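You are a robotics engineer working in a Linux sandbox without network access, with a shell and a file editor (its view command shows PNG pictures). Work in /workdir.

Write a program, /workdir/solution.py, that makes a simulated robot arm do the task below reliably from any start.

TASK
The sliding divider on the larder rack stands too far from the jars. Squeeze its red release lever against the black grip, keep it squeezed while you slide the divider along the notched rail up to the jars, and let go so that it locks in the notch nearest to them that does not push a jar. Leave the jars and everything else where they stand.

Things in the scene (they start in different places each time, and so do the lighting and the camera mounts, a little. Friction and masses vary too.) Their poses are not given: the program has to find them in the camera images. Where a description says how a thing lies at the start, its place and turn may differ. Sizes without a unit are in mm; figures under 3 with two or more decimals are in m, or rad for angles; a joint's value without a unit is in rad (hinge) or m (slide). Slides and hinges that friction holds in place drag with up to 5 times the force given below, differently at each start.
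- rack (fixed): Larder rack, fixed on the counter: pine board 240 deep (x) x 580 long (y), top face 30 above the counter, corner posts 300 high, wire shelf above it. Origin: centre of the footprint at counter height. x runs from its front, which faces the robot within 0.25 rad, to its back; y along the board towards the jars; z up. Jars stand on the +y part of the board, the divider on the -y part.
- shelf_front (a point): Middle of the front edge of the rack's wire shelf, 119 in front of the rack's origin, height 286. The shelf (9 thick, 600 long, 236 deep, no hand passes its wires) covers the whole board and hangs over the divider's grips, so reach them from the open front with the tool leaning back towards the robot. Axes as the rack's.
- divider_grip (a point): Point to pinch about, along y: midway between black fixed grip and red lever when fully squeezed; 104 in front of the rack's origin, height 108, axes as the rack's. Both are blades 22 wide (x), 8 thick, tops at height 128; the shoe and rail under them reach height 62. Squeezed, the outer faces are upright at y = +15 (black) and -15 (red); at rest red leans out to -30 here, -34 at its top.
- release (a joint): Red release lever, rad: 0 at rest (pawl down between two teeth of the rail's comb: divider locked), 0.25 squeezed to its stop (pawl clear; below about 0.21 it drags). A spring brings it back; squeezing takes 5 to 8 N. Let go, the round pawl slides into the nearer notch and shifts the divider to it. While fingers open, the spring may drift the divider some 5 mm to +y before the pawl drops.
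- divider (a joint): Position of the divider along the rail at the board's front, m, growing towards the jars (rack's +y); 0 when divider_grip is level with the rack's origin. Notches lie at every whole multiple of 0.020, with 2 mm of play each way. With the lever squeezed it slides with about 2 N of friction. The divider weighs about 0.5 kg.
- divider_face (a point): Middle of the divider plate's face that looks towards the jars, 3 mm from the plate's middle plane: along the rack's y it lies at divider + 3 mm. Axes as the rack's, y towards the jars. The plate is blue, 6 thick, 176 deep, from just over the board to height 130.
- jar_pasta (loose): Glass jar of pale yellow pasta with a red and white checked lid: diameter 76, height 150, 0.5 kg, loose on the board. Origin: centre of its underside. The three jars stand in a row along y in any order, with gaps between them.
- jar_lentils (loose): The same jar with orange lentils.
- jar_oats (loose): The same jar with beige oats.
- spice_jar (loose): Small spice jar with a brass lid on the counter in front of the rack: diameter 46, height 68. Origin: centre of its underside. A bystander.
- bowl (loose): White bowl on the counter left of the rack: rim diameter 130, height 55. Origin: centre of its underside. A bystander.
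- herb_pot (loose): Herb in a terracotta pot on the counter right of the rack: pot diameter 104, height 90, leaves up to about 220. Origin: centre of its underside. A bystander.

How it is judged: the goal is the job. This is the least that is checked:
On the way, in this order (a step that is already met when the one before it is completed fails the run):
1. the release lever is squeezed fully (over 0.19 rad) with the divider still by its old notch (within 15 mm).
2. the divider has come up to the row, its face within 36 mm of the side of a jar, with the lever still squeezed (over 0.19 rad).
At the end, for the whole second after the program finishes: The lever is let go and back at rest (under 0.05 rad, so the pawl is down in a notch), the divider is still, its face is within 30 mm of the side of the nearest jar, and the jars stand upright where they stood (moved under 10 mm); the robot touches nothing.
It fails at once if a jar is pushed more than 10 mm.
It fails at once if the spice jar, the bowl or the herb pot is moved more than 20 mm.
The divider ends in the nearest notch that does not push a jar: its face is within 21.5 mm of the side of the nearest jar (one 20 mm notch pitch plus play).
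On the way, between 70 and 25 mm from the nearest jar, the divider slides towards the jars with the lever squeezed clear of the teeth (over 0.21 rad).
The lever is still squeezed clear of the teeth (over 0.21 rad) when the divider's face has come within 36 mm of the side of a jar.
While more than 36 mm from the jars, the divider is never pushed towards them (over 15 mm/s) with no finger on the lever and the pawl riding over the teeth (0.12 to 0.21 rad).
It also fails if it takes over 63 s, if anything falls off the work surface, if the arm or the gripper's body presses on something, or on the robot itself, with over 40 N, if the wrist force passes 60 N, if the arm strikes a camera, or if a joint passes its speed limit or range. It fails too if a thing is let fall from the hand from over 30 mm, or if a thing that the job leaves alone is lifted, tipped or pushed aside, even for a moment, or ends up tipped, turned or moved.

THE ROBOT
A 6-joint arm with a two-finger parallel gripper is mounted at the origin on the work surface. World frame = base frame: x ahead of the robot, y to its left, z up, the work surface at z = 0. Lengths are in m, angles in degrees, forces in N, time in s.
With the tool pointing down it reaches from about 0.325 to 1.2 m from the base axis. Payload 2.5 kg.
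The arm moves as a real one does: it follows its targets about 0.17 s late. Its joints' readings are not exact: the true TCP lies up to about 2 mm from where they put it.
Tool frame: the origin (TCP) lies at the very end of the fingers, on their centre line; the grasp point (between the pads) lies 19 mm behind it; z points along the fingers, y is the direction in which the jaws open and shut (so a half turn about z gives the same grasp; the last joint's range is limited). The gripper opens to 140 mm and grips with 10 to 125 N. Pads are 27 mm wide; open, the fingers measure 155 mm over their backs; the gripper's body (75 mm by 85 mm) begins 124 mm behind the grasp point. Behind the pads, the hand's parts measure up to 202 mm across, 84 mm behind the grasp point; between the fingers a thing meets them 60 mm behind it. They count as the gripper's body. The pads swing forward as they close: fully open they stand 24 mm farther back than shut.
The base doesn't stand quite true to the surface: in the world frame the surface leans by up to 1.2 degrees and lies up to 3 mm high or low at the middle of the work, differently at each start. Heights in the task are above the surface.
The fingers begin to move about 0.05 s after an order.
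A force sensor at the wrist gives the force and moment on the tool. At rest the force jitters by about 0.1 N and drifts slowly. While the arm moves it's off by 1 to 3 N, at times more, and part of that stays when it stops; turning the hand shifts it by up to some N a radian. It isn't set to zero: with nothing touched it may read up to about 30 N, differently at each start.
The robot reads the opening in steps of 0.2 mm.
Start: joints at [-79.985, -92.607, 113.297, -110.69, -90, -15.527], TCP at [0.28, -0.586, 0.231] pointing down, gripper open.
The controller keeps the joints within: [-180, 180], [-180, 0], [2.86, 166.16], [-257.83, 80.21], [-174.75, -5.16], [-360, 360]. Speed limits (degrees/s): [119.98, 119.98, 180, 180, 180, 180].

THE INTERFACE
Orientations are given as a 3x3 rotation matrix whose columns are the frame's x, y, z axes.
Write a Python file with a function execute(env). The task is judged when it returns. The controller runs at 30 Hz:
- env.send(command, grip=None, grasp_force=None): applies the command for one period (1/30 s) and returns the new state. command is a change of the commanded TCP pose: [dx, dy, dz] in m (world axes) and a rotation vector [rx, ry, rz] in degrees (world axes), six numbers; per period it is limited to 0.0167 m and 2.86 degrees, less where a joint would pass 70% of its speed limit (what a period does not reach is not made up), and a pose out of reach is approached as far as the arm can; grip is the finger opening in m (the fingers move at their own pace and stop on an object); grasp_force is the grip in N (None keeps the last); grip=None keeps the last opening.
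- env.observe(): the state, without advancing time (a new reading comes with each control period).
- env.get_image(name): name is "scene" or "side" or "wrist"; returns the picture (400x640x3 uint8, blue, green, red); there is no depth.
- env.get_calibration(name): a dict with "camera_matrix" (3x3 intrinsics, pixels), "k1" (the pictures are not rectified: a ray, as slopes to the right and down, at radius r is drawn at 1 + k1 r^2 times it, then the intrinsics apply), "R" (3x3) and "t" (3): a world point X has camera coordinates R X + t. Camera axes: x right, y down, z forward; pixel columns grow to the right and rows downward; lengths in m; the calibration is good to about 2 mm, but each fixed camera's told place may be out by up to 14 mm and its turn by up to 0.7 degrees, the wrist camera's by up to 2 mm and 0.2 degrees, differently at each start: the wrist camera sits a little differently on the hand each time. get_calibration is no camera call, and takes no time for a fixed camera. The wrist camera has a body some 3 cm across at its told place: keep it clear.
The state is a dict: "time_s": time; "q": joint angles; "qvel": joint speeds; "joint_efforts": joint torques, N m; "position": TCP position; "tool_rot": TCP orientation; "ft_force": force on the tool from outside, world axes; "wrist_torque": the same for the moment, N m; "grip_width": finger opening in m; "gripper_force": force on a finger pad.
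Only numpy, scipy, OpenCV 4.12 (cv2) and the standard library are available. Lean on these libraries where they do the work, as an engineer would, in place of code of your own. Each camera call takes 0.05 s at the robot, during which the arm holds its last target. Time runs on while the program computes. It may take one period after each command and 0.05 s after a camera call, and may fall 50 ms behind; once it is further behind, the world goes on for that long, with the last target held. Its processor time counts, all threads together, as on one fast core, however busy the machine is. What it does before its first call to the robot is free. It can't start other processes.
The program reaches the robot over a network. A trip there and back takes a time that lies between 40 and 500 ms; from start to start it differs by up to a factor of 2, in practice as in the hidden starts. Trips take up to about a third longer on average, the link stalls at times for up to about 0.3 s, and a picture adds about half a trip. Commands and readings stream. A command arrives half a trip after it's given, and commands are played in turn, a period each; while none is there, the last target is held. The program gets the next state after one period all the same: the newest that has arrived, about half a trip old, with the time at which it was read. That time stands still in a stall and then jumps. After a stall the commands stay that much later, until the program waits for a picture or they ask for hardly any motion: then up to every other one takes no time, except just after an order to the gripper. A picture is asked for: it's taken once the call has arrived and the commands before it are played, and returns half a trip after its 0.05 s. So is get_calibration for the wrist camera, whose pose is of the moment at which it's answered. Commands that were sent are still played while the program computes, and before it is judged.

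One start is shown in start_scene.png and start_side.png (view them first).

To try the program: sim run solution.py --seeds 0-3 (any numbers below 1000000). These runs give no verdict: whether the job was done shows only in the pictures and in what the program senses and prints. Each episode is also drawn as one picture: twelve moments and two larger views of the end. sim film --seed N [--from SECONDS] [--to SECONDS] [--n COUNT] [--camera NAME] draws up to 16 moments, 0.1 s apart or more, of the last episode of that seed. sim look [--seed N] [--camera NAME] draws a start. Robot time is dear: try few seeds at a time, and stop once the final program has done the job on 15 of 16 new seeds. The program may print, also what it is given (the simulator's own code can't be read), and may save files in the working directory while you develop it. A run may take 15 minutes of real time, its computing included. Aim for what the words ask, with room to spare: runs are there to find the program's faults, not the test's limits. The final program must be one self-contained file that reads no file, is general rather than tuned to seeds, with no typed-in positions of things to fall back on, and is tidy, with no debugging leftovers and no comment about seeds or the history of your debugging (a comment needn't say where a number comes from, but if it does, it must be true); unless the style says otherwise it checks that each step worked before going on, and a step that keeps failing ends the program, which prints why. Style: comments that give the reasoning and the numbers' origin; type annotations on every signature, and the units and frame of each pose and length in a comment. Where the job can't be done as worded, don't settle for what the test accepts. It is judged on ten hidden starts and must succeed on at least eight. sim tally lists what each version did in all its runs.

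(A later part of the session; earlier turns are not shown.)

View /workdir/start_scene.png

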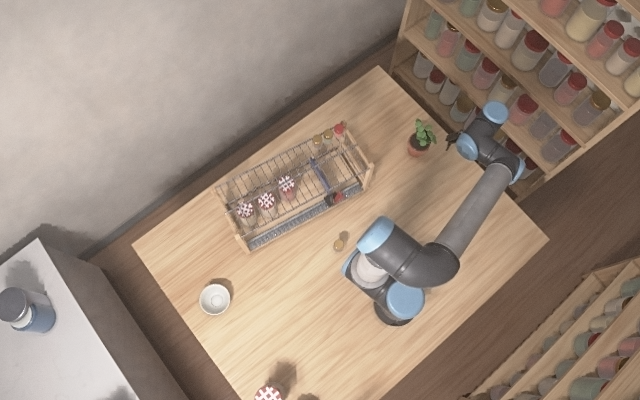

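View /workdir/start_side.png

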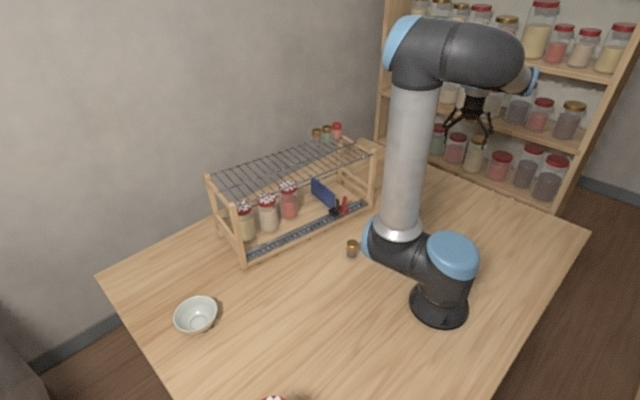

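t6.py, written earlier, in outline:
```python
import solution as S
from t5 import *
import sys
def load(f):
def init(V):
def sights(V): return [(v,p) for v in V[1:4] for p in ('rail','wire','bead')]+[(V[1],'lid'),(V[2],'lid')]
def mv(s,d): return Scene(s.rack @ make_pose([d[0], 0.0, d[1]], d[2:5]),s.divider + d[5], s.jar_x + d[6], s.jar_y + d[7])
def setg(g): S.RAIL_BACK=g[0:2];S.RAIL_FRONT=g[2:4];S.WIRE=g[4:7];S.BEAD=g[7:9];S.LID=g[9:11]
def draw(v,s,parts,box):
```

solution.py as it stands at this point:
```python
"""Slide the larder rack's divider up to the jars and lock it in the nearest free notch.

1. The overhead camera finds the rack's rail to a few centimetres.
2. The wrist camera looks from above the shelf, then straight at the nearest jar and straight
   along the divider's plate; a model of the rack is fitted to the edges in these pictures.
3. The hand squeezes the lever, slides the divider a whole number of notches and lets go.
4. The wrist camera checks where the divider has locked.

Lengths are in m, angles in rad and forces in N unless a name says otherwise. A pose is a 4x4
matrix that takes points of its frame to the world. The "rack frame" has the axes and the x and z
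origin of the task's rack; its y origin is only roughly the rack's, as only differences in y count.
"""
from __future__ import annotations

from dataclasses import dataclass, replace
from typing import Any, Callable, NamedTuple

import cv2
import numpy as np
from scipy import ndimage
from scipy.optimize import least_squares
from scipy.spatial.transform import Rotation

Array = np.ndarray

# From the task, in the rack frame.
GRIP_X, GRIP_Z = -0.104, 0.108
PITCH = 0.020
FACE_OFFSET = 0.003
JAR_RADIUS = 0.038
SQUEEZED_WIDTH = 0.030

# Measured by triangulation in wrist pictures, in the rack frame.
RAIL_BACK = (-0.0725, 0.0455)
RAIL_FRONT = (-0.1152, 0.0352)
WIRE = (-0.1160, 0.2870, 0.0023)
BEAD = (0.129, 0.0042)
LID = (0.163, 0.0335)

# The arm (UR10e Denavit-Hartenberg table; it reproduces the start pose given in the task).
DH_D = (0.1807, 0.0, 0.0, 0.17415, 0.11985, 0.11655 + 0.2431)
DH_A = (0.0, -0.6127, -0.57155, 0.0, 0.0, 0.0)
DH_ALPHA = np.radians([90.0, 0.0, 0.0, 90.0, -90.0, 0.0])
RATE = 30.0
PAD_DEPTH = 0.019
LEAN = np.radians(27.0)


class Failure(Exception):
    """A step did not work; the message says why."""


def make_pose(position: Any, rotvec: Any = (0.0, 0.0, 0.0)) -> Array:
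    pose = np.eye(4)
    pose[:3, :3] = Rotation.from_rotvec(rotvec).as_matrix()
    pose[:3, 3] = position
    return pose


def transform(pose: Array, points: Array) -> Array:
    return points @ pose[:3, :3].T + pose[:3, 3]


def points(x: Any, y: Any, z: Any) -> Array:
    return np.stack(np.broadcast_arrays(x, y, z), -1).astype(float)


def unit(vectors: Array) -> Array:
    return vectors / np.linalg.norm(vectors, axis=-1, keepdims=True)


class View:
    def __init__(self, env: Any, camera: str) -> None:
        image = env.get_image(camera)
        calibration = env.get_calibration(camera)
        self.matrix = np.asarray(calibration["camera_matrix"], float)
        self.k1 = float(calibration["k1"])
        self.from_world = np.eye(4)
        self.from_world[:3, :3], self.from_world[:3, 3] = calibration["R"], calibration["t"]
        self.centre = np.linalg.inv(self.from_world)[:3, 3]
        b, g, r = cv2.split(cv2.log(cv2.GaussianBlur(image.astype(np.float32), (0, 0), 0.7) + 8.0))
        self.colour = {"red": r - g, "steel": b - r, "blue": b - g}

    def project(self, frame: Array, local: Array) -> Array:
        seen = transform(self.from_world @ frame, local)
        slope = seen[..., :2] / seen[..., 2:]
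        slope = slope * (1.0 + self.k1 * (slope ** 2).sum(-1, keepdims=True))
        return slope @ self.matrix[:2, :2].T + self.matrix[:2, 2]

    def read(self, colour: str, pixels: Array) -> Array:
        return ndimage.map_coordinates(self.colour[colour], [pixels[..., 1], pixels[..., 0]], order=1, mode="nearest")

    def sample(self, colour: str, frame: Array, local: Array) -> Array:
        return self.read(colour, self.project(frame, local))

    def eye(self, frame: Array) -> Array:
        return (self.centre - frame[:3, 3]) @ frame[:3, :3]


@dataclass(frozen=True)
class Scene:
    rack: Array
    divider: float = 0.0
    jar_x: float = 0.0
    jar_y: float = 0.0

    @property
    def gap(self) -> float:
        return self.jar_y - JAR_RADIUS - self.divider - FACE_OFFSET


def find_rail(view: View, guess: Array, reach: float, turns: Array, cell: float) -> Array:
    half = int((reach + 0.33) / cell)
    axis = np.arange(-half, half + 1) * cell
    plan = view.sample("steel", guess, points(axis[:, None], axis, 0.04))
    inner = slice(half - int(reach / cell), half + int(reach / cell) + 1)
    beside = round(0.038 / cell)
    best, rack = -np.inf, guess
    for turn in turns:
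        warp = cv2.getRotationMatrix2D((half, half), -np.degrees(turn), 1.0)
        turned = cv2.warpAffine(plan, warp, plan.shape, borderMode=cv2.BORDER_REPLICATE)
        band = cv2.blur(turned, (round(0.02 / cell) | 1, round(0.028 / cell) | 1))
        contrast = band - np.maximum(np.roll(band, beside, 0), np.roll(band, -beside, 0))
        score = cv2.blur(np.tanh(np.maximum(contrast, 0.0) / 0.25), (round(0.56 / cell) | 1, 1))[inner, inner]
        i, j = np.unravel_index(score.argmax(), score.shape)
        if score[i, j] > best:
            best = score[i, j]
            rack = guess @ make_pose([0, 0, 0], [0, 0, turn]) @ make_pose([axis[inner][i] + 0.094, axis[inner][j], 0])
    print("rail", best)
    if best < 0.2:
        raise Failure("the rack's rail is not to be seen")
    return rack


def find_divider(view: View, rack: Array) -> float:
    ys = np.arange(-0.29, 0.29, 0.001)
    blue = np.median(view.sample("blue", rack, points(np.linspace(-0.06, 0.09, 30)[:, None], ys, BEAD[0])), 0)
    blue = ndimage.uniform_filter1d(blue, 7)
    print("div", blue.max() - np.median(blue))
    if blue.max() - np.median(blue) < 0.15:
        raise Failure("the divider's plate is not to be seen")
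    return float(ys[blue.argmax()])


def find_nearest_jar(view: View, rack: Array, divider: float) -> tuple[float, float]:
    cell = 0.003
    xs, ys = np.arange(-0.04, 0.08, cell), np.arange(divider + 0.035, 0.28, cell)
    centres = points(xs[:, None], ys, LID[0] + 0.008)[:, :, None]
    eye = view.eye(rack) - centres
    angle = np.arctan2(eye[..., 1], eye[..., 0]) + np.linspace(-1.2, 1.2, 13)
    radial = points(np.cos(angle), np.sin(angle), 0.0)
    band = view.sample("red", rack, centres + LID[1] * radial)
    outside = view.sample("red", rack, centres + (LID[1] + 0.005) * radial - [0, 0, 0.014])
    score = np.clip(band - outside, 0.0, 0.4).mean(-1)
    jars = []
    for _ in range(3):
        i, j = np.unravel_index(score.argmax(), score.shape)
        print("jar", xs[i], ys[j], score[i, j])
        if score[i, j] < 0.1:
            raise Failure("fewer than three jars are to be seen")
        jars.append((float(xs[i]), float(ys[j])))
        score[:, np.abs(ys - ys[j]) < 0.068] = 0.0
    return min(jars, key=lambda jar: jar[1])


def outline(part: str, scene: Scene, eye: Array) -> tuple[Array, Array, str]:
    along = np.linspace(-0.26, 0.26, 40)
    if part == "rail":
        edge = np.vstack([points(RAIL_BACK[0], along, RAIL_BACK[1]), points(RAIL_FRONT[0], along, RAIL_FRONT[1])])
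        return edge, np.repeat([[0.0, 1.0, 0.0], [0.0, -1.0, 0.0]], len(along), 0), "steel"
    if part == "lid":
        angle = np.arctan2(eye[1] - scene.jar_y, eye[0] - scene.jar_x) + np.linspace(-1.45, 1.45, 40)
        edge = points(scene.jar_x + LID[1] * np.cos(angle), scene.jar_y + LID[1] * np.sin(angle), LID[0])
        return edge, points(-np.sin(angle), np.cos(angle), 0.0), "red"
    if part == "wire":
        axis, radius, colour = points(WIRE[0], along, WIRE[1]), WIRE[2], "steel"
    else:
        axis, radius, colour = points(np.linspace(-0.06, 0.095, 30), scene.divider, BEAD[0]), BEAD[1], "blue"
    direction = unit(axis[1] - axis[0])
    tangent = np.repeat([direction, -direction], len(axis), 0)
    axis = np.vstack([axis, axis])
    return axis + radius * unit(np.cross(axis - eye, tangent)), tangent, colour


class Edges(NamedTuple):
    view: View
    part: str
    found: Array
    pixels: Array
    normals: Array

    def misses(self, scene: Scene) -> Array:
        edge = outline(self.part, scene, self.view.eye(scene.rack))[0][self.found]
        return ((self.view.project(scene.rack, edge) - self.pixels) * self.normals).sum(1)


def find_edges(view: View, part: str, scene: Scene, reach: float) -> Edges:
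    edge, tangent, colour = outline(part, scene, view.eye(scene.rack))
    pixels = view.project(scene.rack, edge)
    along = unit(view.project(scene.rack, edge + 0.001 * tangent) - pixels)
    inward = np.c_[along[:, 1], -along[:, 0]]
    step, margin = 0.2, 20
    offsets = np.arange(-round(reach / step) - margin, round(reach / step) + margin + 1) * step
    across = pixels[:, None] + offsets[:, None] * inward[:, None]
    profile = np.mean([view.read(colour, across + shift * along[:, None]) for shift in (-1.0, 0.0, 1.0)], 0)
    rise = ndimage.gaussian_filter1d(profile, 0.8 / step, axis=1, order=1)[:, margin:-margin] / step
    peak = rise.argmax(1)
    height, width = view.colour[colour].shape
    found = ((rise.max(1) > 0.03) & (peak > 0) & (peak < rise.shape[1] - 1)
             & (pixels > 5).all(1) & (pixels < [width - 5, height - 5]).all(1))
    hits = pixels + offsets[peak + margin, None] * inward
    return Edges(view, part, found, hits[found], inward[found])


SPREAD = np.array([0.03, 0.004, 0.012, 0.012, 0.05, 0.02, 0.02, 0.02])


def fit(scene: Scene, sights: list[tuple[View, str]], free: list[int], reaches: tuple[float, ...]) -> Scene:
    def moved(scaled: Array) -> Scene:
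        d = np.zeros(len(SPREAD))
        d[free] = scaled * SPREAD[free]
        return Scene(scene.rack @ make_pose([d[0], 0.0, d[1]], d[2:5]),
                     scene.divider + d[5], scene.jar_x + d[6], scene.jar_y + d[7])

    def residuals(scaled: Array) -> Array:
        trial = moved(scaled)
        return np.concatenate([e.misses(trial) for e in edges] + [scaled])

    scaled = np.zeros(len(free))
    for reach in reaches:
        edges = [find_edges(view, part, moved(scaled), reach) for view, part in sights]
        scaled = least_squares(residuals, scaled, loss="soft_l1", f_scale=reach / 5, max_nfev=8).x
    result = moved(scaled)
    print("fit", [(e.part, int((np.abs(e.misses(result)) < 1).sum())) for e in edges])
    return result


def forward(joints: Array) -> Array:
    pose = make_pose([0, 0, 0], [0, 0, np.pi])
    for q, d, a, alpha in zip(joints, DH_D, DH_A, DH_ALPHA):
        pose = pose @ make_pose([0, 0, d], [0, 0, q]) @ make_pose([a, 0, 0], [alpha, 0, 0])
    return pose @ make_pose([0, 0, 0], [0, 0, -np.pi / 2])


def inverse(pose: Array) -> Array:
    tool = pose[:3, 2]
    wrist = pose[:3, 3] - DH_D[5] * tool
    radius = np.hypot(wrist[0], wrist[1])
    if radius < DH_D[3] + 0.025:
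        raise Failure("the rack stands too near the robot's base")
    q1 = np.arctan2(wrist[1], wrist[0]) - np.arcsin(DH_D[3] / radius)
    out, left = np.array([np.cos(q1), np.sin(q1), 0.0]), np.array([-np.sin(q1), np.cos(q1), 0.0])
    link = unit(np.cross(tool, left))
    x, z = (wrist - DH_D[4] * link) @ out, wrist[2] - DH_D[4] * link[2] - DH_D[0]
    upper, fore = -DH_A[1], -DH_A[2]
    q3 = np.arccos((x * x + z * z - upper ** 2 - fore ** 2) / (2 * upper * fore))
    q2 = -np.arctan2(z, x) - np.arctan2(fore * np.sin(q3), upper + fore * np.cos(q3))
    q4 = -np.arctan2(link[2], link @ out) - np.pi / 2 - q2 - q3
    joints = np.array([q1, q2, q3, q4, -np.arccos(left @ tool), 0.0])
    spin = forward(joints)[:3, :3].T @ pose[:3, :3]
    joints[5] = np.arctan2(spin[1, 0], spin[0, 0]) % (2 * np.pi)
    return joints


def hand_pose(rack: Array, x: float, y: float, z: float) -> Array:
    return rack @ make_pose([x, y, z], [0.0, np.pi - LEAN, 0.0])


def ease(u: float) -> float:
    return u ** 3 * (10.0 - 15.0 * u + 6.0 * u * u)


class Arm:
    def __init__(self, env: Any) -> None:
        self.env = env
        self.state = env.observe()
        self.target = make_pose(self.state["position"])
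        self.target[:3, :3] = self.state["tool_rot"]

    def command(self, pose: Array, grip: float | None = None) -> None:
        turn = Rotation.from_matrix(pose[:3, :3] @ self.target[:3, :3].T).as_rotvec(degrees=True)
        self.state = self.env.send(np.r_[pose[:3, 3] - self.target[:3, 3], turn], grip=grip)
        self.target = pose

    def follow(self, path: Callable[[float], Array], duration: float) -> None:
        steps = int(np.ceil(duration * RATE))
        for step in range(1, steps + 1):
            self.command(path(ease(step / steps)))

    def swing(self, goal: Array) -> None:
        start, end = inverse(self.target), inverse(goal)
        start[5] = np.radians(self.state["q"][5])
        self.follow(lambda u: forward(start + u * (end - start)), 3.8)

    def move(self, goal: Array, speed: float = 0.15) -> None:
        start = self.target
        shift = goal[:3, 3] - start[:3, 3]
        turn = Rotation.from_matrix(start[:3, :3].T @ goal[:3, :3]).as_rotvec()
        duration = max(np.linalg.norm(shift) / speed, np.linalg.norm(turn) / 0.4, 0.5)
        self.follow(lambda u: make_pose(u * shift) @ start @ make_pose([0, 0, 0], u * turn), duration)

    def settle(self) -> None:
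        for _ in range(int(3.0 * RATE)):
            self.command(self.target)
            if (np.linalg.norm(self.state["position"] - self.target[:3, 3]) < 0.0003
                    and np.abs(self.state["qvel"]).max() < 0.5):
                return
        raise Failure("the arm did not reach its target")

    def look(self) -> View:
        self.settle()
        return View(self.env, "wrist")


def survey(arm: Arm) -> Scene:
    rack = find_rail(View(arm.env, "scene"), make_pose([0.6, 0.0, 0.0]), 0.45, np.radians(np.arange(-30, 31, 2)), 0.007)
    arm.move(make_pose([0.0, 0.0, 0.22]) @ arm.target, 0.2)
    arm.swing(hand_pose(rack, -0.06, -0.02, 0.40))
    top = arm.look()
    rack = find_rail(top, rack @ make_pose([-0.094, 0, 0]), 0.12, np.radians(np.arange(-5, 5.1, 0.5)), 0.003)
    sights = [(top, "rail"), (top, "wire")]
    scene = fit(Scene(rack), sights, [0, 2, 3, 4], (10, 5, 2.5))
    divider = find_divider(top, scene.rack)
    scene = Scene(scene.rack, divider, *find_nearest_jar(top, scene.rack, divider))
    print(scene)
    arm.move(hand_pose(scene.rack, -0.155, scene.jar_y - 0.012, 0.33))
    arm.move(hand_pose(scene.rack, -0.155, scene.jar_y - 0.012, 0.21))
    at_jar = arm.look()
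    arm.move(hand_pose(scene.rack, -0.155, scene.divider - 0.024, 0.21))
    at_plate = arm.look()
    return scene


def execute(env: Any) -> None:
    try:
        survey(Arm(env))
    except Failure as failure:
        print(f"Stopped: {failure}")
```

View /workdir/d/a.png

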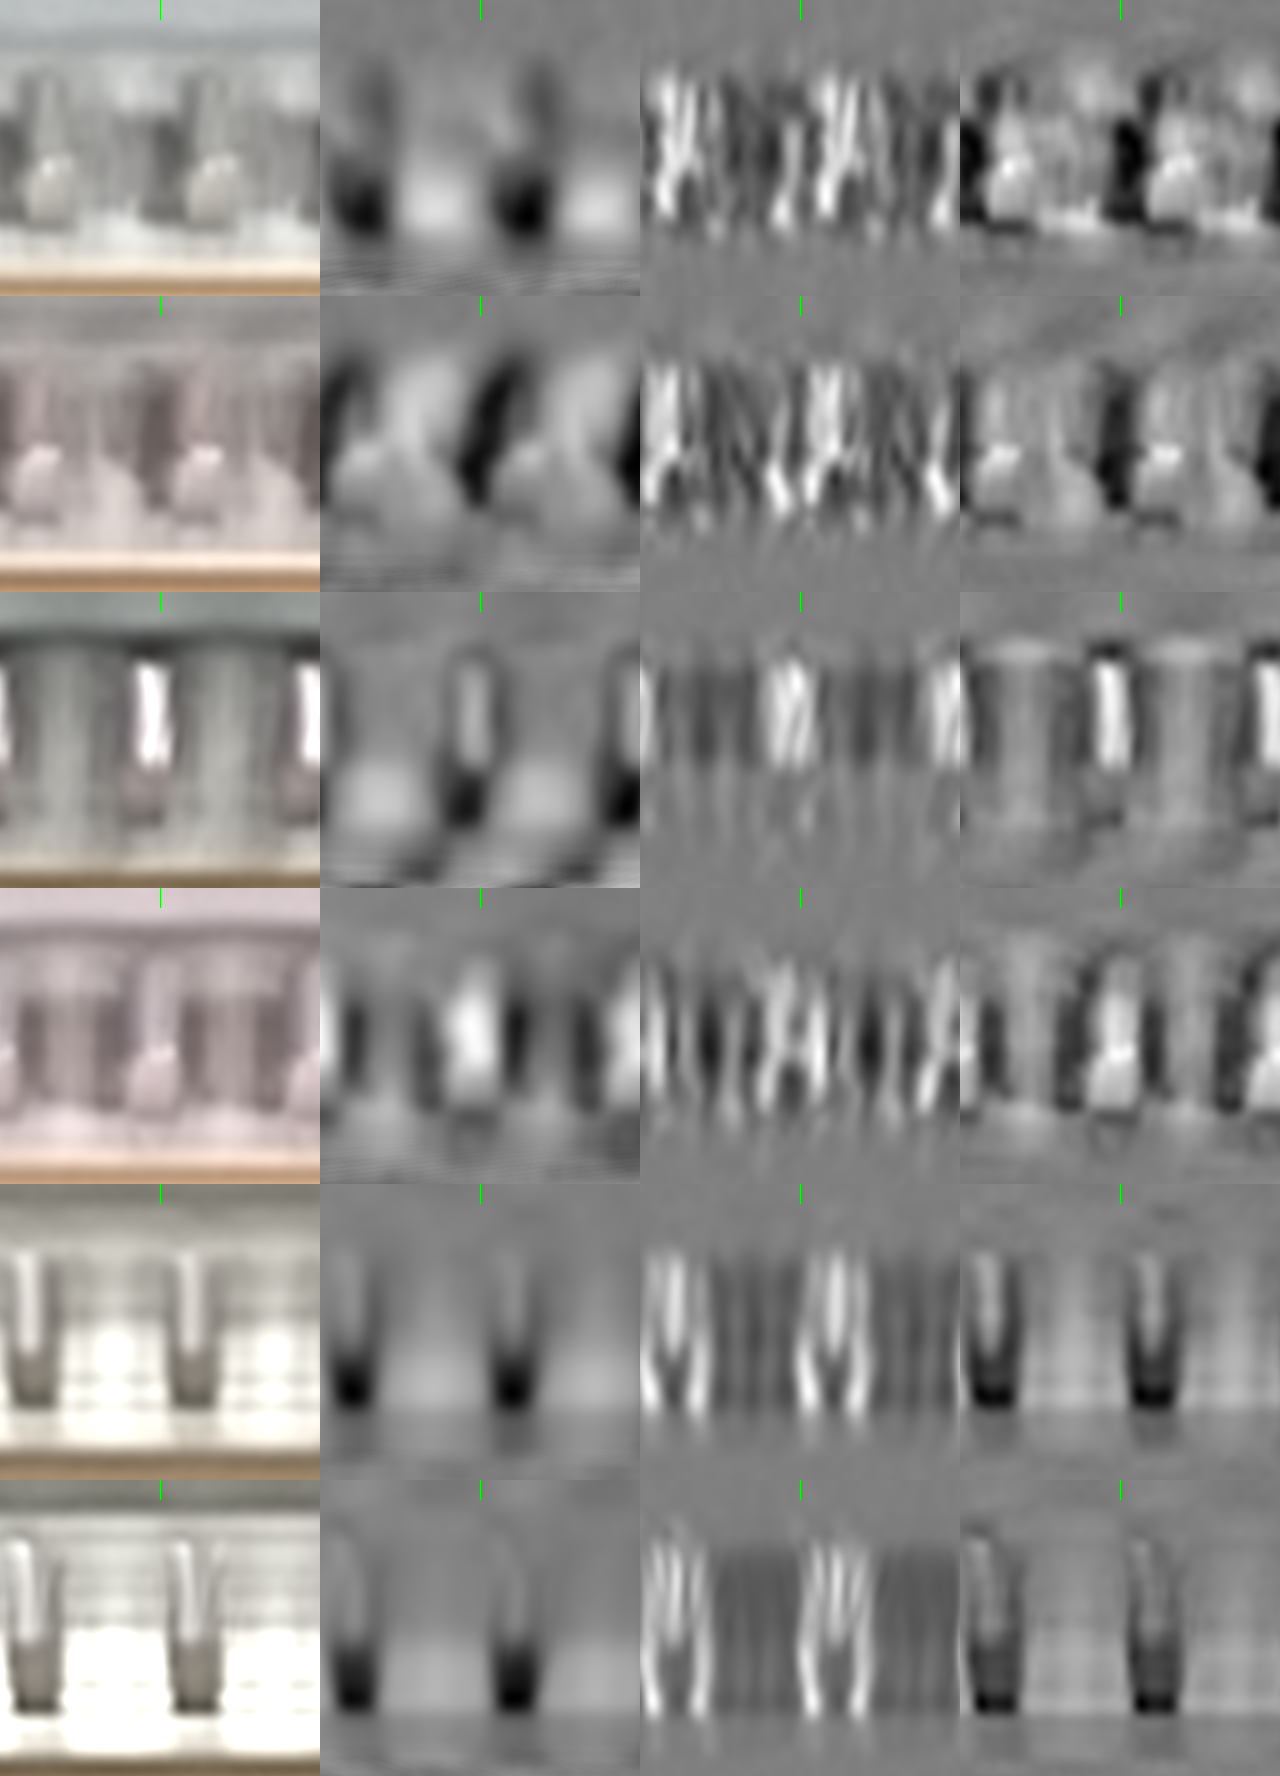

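```bash
cd /workdir; cat > t10.py <<'E'
from t6 import *
from scipy.signal import find_peaks
def sights(V): return [(v,p) for v in V[1:4] for p in ('rail','bead')]+[(V[1],'wire'),(V[1],'lid'),(V[2],'lid')]
I=[]
for f in sorted(glob.glob('d/r/*')):
    V=load(f);s=fit(init(V),sights(V),list(range(8)),(5,2.5));v=V[1]
    ys=np.arange(-.32,.32,.0001)
    for xa in (-.10,-.05,.02):
      p=ndimage.gaussian_filter1d(np.median(v.sample('steel',s.rack,points(np.linspace(xa,xa+.04,20)[:,None],ys,.29)),0),8)
      k=find_peaks(p,prominence=.08)[0];print((ys[k]*1e3).round(1))
    for v in V[1:3]:
      p=v.sample('steel',s.rack,points(np.linspace(-.080,-.075,5)[:,None],ys,.0455)).mean(0);g=ndimage.gaussian_filter1d(p,10,order=1)
      a=np.where(ys<-.265,g,-9).argmax();b=np.where(ys>.265,-g,-9).argmax();print('ends',ys[a].round(4),ys[b].round(4),((ys[a]+ys[b])/2).round(4))
    xs=np.arange(-.13,.13,.0005);ys=np.arange(-.33,.33,.00035)
    if len(I)<4:
      I.append(cv2.remap(V[1].image,V[1].project(s.rack,points(xs[::-1,None],ys,.29)).astype(np.float32),None,cv2.INTER_CUBIC))
      I.append(cv2.remap(V[2].image,V[2].project(s.rack,points(xs[160::-1,None],ys,.045)).astype(np.float32),None,cv2.INTER_CUBIC))
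cv2.imwrite('d/a.png',np.vstack(I))
E
python3 t10.py
```

View /workdir/d/a.png

```text
[-271.8 -241.3 -211.  -180.7 -150.  -120.   -84.3  -59.5  -29.     1.2   33.8   62.3   93.4  123.6  154.5  169.7  184.8  215.8  246.3  276.3]
[-272.3 -241.6 -211.6 -181.2 -150.6 -120.4  -85.3  -59.3  -28.8    2.2   32.6   62.4   89.5   99.4  112.1  123.8  154.5  184.3  216.1  247.   276.5]
[-272.7 -242.3 -212.3 -179.7 -153.1 -121.7  -91.4  -61.7  -27.4    3.1   32.6   63.5   94.8  120.3  154.3  184.7  215.3  246.4  276.4  300.1]
ends -0.287 0.3062 0.0096
ends -0.2859 0.3111 0.0126
[-271.8 -241.2 -210.7 -180.7 -149.8 -119.7 -108.4  -58.9  -28.5    2.    32.6   40.5   62.6   93.6  123.7  154.1  184.8  215.4  245.7  276. ]
[-272.3 -241.7 -211.3 -180.8 -150.3 -119.8 -108.4  -59.1  -28.6    1.8   32.2   62.8   91.5  104.1  123.7  138.2  160.9  173.3  186.1  215.4  246.
  276.1]
[-272.8 -243.  -212.  -181.9 -151.6 -120.6  -89.9  -59.4  -28.8    1.9   32.2   63.    93.7  124.4  154.4  185.   216.7  246.6  275.7]
ends -0.2868 0.3054 0.0093
ends -0.2863 0.3108 0.0122
[-271.8 -241.2 -210.9 -180.4 -150.2 -119.7  -96.9  -84.4  -59.   -28.5    2.1   31.9   62.6   92.7  112.1  123.2  154.   167.9  183.7  214.3  244.7
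  274.9]
[-271.9 -241.4 -210.9 -180.5 -150.2 -119.7  -97.5  -59.   -28.5    1.8   32.1   62.7   93.1  123.5  153.9  184.2  214.8  245.   275.3]
[-272.4 -238.2 -209.  -181.  -150.3 -119.9  -89.5  -59.   -28.7    1.7   32.4   62.8   93.6  123.6  154.   184.4  214.9  245.2  275.6  298.3]
ends -0.288 0.3041 0.008
ends -0.2876 0.3074 0.0099
[-271.6 -241.2 -211.1 -180.7 -150.7 -120.2  -89.8  -75.5  -29.2    0.6   32.6   62.1   92.7  123.3  154.   184.2  215.3  246.1  276.1]
[-272.  -241.7 -211.2 -181.2 -150.7 -120.3  -89.8  -76.5  -59.4  -28.8    2.    18.5   32.    62.6   81.2   91.1  107.6  123.8  153.9  173.4  184.1
  215.6  246.7  276.3]
[-272.3 -241.9 -203.9 -149.2 -118.8  -88.   -57.8  -27.4    2.8   32.9   62.5  123.4  154.1  184.7  215.2  245.7  276.4  299. ]
ends -0.287 0.306 0.0095
ends -0.2859 0.3104 0.0122
```

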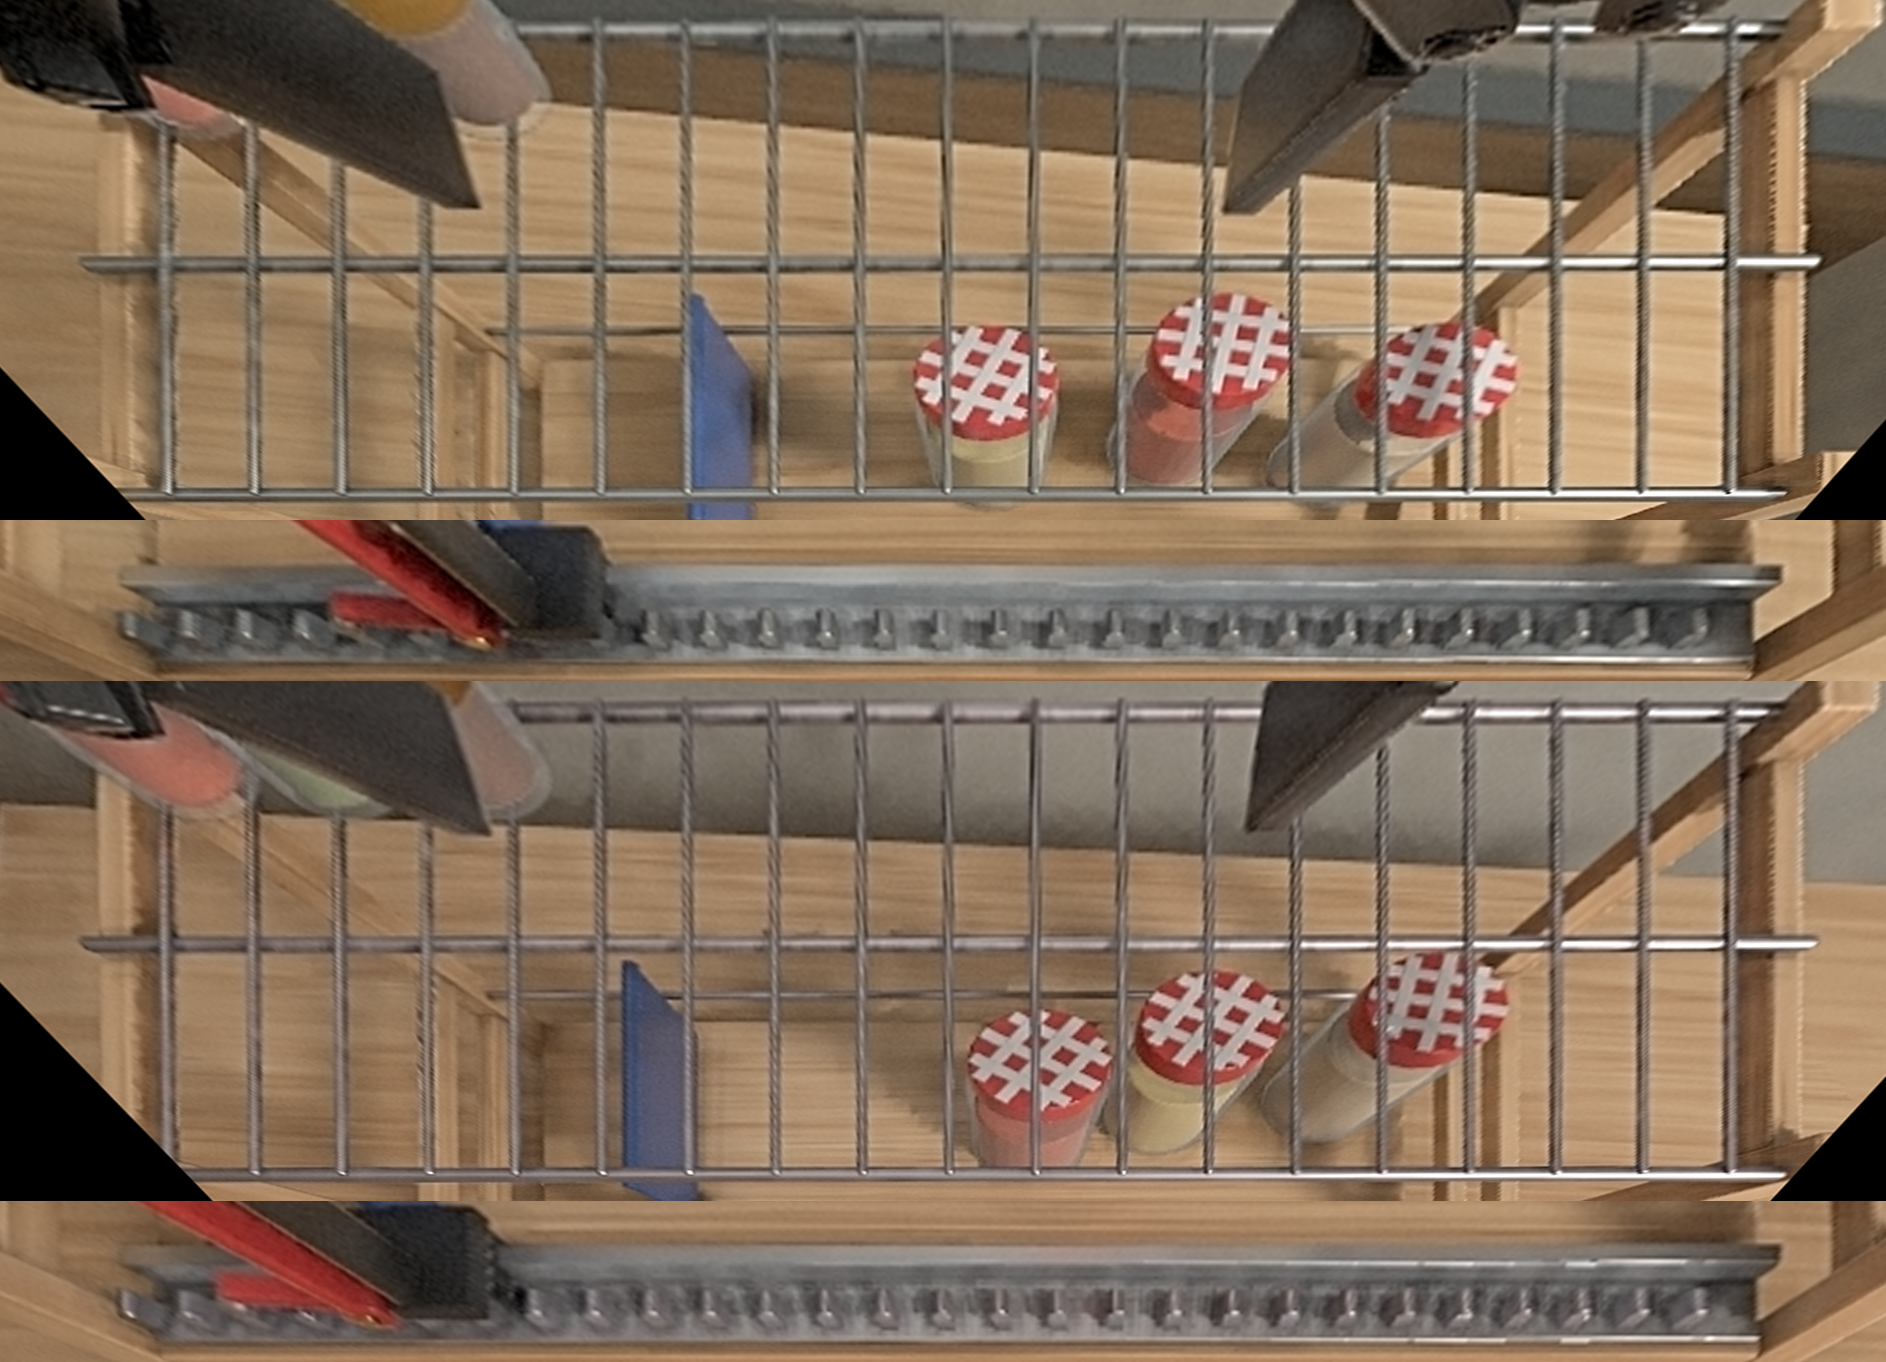

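```bash
cd /workdir; python3 - <<'E'
s=open('solution.py').read()
a=s.index('    if part == "wire":');b=s.index('class Edges')
s=s[:a]+'''    if part == "ends":
        x = np.linspace(-0.081, -0.076, 6)
        edge = np.vstack([points(x, 0.29, RAIL_BACK[1]), points(x, -0.29, RAIL_BACK[1])])
        return edge, np.repeat([[-1.0, 0.0, 0.0], [1.0, 0.0, 0.0]], len(x), 0), "steel"
    if part == "wire":
        axis, direction, radius, colour = points(WIRE[0], along, WIRE[1]), [0.0, 1.0, 0.0], WIRE[2], "steel"
    elif part == "grid":
        axis = points(np.array([-0.10, -0.075, -0.05, -0.025, 0.02, 0.045])[:, None], np.arange(-9, 10) * GRID[0], GRID[1]).reshape(-1, 3)
        direction, radius, colour = [1.0, 0.0, 0.0], GRID[2], "steel"
    else:
        axis = points(np.linspace(-0.06, 0.095, 30), scene.divider, BEAD[0])
        direction, radius, colour = [1.0, 0.0, 0.0], BEAD[1], "blue"
    tangent = np.repeat([direction, np.negative(direction)], len(axis), 0)
    axis = np.vstack([axis, axis])
    return axis + radius * unit(np.cross(axis - eye, tangent)), tangent, colour


'''+s[b:]
s=s.replace("BEAD = (","GRID = (0.03043, 0.290, 0.0017)\nBEAD = (")
s=s.replace("0.02, 0.02, 0.02])","0.02, 0.02, 0.02, 0.02])").replace("make_pose([d[0], 0.0, d[1]]","make_pose([d[0], d[8], d[1]]")
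open('solution.py','w').write(s)
E
cat > t11.py <<'E'
from t6 import *
def init(V):
    rack = find_rail(V[0], make_pose([0.6, 0.0, 0.0]), 0.45, np.radians(np.arange(-30, 31, 2)), 0.007);top=V[1]
    rack = find_rail(top, rack @ make_pose([-0.094, 0, 0]), 0.12, np.radians(np.arange(-5, 5.1, 0.5)), 0.003)
    s=fit(Scene(rack), [(top, "rail"), (top, "wire"),(top,'grid')], [0,1,2, 3, 4,8], (12, 5, 2.5));d=find_divider(top,s.rack)
    return Scene(s.rack,d,*find_nearest_jar(top,s.rack,d))
def sights(V): return [(v,p) for v in V[1:4] for p in ('rail','bead')]+[(V[1],'wire'),(V[1],'grid'),(V[1],'lid'),(V[2],'lid')]
def mv(s,d): return Scene(s.rack @ make_pose([d[0], d[8], d[1]], d[2:5]),s.divider + d[5], s.jar_x + d[6], s.jar_y + d[7])
def setg(g): S.RAIL_BACK=g[0:2];S.RAIL_FRONT=g[2:4];S.WIRE=g[4:7];S.BEAD=g[7:9];S.LID=g[9:11];S.GRID=g[11:14]
if __name__=='__main__':
  VV=[load(f) for f in sorted(glob.glob('d/r/*'))];SS=[fit(init(V),sights(V),list(range(9)),(5,2.5)) for V in VV]
  if len(sys.argv)>1:
   g=np.r_[RAIL_BACK,RAIL_FRONT,WIRE,BEAD,LID,GRID];n=len(VV)
   for reach in (2.5,2):
    setg(g);EE=[[find_edges(v,p,s,reach) for v,p in sights(V)] for V,s in zip(VV,SS)]
    def res(x):
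        setg(x[:14]);o=[];T=[mv(s,x[14+9*i:23+9*i]) for i,s in enumerate(SS)]
        for E_,t in zip(EE,T): o+=[e.misses(t) for e in E_]
        return np.concatenate(o+[np.array([(x[4]+.116)*1e4,(x[7]-.129)*1e4,(x[12]-x[5]-.004)*1e4])])
    r=least_squares(res,np.r_[g,np.zeros(9*n)],loss='soft_l1',f_scale=.4,x_scale=.01,max_nfev=15);g=r.x[:14];SS=[mv(s,r.x[14+9*i:23+9*i]) for i,s in enumerate(SS)];print((g*1000).round(2))
   setg(g)
  for V,s in zip(VV,SS):
    t=fit(s,[(V[1],p) for p in ('rail','wire','grid','lid','bead')],list(range(9)),(2.5,2))
    a=fit(s,[(V[2],'lid')],[6,7],(2,));b=fit(s,[(V[2],'ends')],[1,8],(3,));sh=(b.rack[:3,3]-s.rack[:3,3])@s.rack[:3,1]
    c=fit(s,[(V[3],'bead')],[5],(2,))
    print(s.rack[2],t.rack[2],'jar top %.2f jarview %.2f ends %.2f | div top %.2f plate %.2f'%tuple(1e3*np.array([t.jar_y,a.jar_y,a.jar_y-sh,t.divider,c.divider])))
    print('    ',[(p,int((abs(find_edges(v,p,s,2).misses(s))<1).sum())) for v,p in sights(V)])
E
python3 t11.py; python3 t11.py learn
```

```text
[0.002 0.016 1.    0.002] [0.003 0.016 1.    0.002] jar top 10.45 jarview 11.41 ends 12.40 | div top -148.65 plate -149.03
     [('rail', 70), ('bead', 29), ('rail', 70), ('bead', 22), ('rail', 72), ('bead', 50), ('wire', 68), ('grid', 129), ('lid', 34), ('lid', 40)]
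[-0.017  0.001  1.    -0.001] [-0.016  0.     1.    -0.001] jar top 37.53 jarview 37.92 ends 39.08 | div top -186.27 plate -186.15
     [('rail', 68), ('bead', 30), ('rail', 73), ('bead', 17), ('rail', 52), ('bead', 60), ('wire', 67), ('grid', 124), ('lid', 36), ('lid', 40)]
[-0.007  0.018  1.    -0.006] [-0.008  0.018  1.    -0.006] jar top 35.96 jarview 36.86 ends 37.57 | div top -162.30 plate -161.40
     [('rail', 71), ('bead', 27), ('rail', 71), ('bead', 18), ('rail', 71), ('bead', 58), ('wire', 64), ('grid', 202), ('lid', 34), ('lid', 38)]
[-0.015 -0.008  1.    -0.003] [-0.015 -0.007  1.    -0.004] jar top 26.92 jarview 27.88 ends 29.45 | div top -122.72 plate -121.57
     [('rail', 72), ('bead', 34), ('rail', 69), ('bead', 26), ('rail', 73), ('bead', 53), ('wire', 66), ('grid', 138), ('lid', 32), ('lid', 40)]
[ -72.65   45.3  -115.3    35.07 -116.02  286.61    2.32  129.01    4.22  162.59   33.46   30.37  290.65    1.82]
[ -73.64   45.31 -116.31   35.09 -116.    284.79    2.32  129.      4.2   162.42   33.52   30.57  288.79    1.8 ]
[0.003 0.016 1.    0.002] [0.003 0.016 1.    0.002] jar top 10.56 jarview 11.43 ends 12.47 | div top -148.62 plate -149.10
     [('rail', 70), ('bead', 28), ('rail', 70), ('bead', 23), ('rail', 71), ('bead', 51), ('wire', 63), ('grid', 134), ('lid', 31), ('lid', 40)]
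[-0.015  0.001  1.    -0.001] [-0.014  0.     1.    -0.001] jar top 37.62 jarview 37.99 ends 39.00 | div top -186.16 plate -186.06
     [('rail', 67), ('bead', 30), ('rail', 74), ('bead', 17), ('rail', 51), ('bead', 60), ('wire', 68), ('grid', 129), ('lid', 36), ('lid', 40)]
[-0.006  0.018  1.    -0.006] [-0.007  0.018  1.    -0.006] jar top 36.03 jarview 36.88 ends 37.66 | div top -162.29 plate -161.37
     [('rail', 70), ('bead', 28), ('rail', 71), ('bead', 18), ('rail', 71), ('bead', 58), ('wire', 63), ('grid', 199), ('lid', 33), ('lid', 38)]
[-0.014 -0.008  1.    -0.004] [-0.015 -0.008  1.    -0.004] jar top 27.08 jarview 27.80 ends 29.38 | div top -122.70 plate -121.62
     [('rail', 72), ('bead', 36), ('rail', 70), ('bead', 26), ('rail', 73), ('bead', 53), ('wire', 66), ('grid', 138), ('lid', 31), ('lid', 40)]
```

```bash
cd /workdir; cat > t12.py <<'E'
from t11 import *
I=[]
for f in sorted(glob.glob('d/r/*')):
    V=load(f);s=fit(init(V),sights(V),list(range(9)),(5,2.5))
    t=fit(s,[(V[1],p) for p in ('rail','wire','grid','lid','bead')],list(range(9)),(2.5,2))
    o=[]
    for v,u in((V[1],t),(V[2],s),(V[3],s)):
        ys=np.arange(-.3,.3,.0001)
        p=v.sample('steel',u.rack,points(np.linspace(-.080,-.075,5)[:,None],ys,.0455)).mean(0);g=ndimage.gaussian_filter1d(p,10,order=1)
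        a=np.where(ys<-.28,g,-9).argmax();b=np.where(ys>.28,-g,-9).argmax();o+=[ys[a],ys[b]]
        e=v.eye(u.rack);k0=round(e[1]/.02)+(5 if v is V[3] else 0);xs=np.arange(-.115,-.085,.000125);yy=np.arange(-.02,.02,.000125)
        im=np.mean([cv2.remap(v.image.astype(np.float32),v.project(u.rack,points(xs[::-1,None],yy+.02*k,.046)).astype(np.float32),None,cv2.INTER_CUBIC) for k in range(k0-2,k0+3)],0)
        im=((im-im.mean())*3+128).clip(0,255);im[:20,160]=im[-20:,128]=(0,255,0);I.append(im.astype(np.uint8))
    print((np.array(o)*1e3).round(1))
    e=find_edges(V[1],'grid',t,2);P=outline('grid',t,V[1].eye(t.rack))[0][e.found];m=e.misses(t)*np.sign(e.normals[:,0]);print('  ',np.array([m[abs(P[:,1]-k*.03043)<.01].mean() for k in range(-9,10)]).round(1))
cv2.imwrite('d/a.png',np.vstack([np.hstack(I[i:i+3]) for i in range(0,12,3)]))
E
python3 t12.py 2>/dev/null
```

View /workdir/d/a.png

```text
[-289.6  283.7 -288.5  286.2 -288.6  297.1]
   [ 0.2  0.   0.1 -0.6 -0.7 -0.1 -1.4 -0.  -0.1 -0.4 -0.4  0.1  0.1  0.1  0.3 -0.1 -0.2 -0.2  0.3]
[-288.7  284.5 -288.3  286.7 -287.3  280.1]
   [ 0.1  0.4 -0.2  0.1 -0.3  0.3 -0.  -1.1 -0.5 -0.3  0.2  0.1 -0.4  0.4  0.2 -0.5 -0.3 -0.1  0.3]
[-290.   286.7 -289.7  288.5 -289.7  296.1]
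   [ 0.3 -0.1 -0.1 -0.2  0.  -0.   0.   0.  -0.1  0.1  0.1 -0.  -0.1  0.  -0.  -0.3  0.1  0.2  0.1]
[-289.7  284.1 -288.7  286.3 -289.3  288.5]
   [ 0.3 -0.  -0.4 -0.2  0.1 -0.1 -0.1 -0.6 -0.2 -0.2 -0.4 -0.3  0.5 -0.2  0.2  0.4 -0.1 -0.2  0.1]
```

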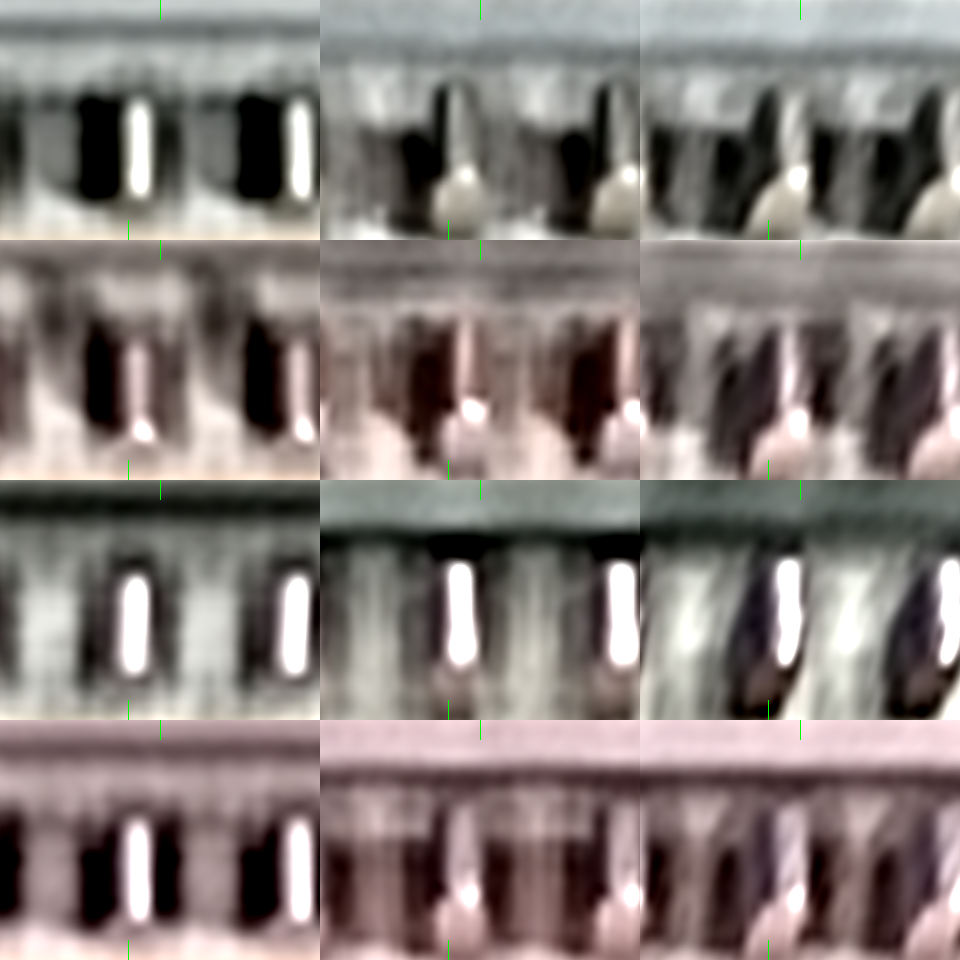

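```bash
cd /workdir; python3 - <<'E'
s=open('solution.py').read()
a=s.index('    if part == "ends":');b=s.index('    if part == "wire":')
s=s[:a]+'''    if part == "fingers":
        x = np.linspace(-0.010, 0.010, 15)
        edge = np.vstack([points(x, 0.070, -0.024), points(x, -0.070, -0.024)])
        return edge, np.repeat([[-1.0, 0.0, 0.0], [1.0, 0.0, 0.0]], len(x), 0), "dark"
'''+s[b:]
s=s.replace('"blue": b - g}','"blue": b - g, "dark": -r}')
open('solution.py','w').write(s)
E
cat > t13.py <<'E'
from t11 import *
I=[]
for f in sorted(glob.glob('d/r/*')):
    V=load(f);im,cal,log=pickle.load(open(f,'rb'))
    for v,(n,_,k) in list(zip(V,im))[1:4]:
        st=log[k-1][2];H=make_pose(st['position']);H[:3,:3]=st['tool_rot']
        s=fit(Scene(H),[(v,'fingers')],[1,8],(6,2.5));e=find_edges(v,'fingers',s,2)
        print(v.eye(H)*1e3,(np.linalg.inv(H)@s.rack)[:3,3]*1e3,(abs(e.misses(s))<1).sum(),st['grip_width'])
        z=cv2.resize(v.image,None,fx=3,fy=3,interpolation=cv2.INTER_CUBIC)
        for a in v.project(s.rack,outline('fingers',s,None)[0]): cv2.circle(z,tuple(((a+.5)*3).astype(int)),1,(0,255,0),-1)
        I.append(np.hstack([z[630:830,420:620],z[630:830,1080:1280]]))
cv2.imwrite('d/a.png',np.vstack([np.hstack(I[i:i+3]) for i in range(0,12,3)]))
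E
python3 t13.py
```

View /workdir/d/a.png

```text
[  69.458   23.644 -225.062] [ 0.     0.064 -4.196] 30 0.13991900000000002
[  69.479   23.561 -224.885] [ 0.     0.102 -4.856] 30 0.13991900000000002
[  69.409   23.423 -225.049] [-0.    -0.215 -3.527] 30 0.13991900000000002
[  69.401   23.685 -225.053] [ 0.     0.843 -4.684] 30 0.13991900000000002
[  69.463   23.553 -224.9  ] [ 0.     0.683 -4.617] 30 0.13991900000000002
[  69.375   23.297 -225.083] [ 0.     0.508 -4.624] 30 0.13991900000000002
[  69.408   23.684 -225.065] [ 0.     0.687 -2.593] 27 0.13991900000000002
[  69.448   23.553 -224.955] [ 0.     0.679 -2.732] 30 0.13991900000000002
[  69.4     23.362 -225.065] [ 0.     0.607 -2.355] 30 0.13991900000000002
[  69.425   23.665 -225.058] [ 0.     0.385 -1.989] 28 0.13991900000000002
[  69.478   23.549 -224.886] [ 0.     0.092 -2.019] 30 0.13991900000000002
[  69.378   23.401 -225.076] [ 0.     0.145 -1.699] 30 0.13991900000000002
```

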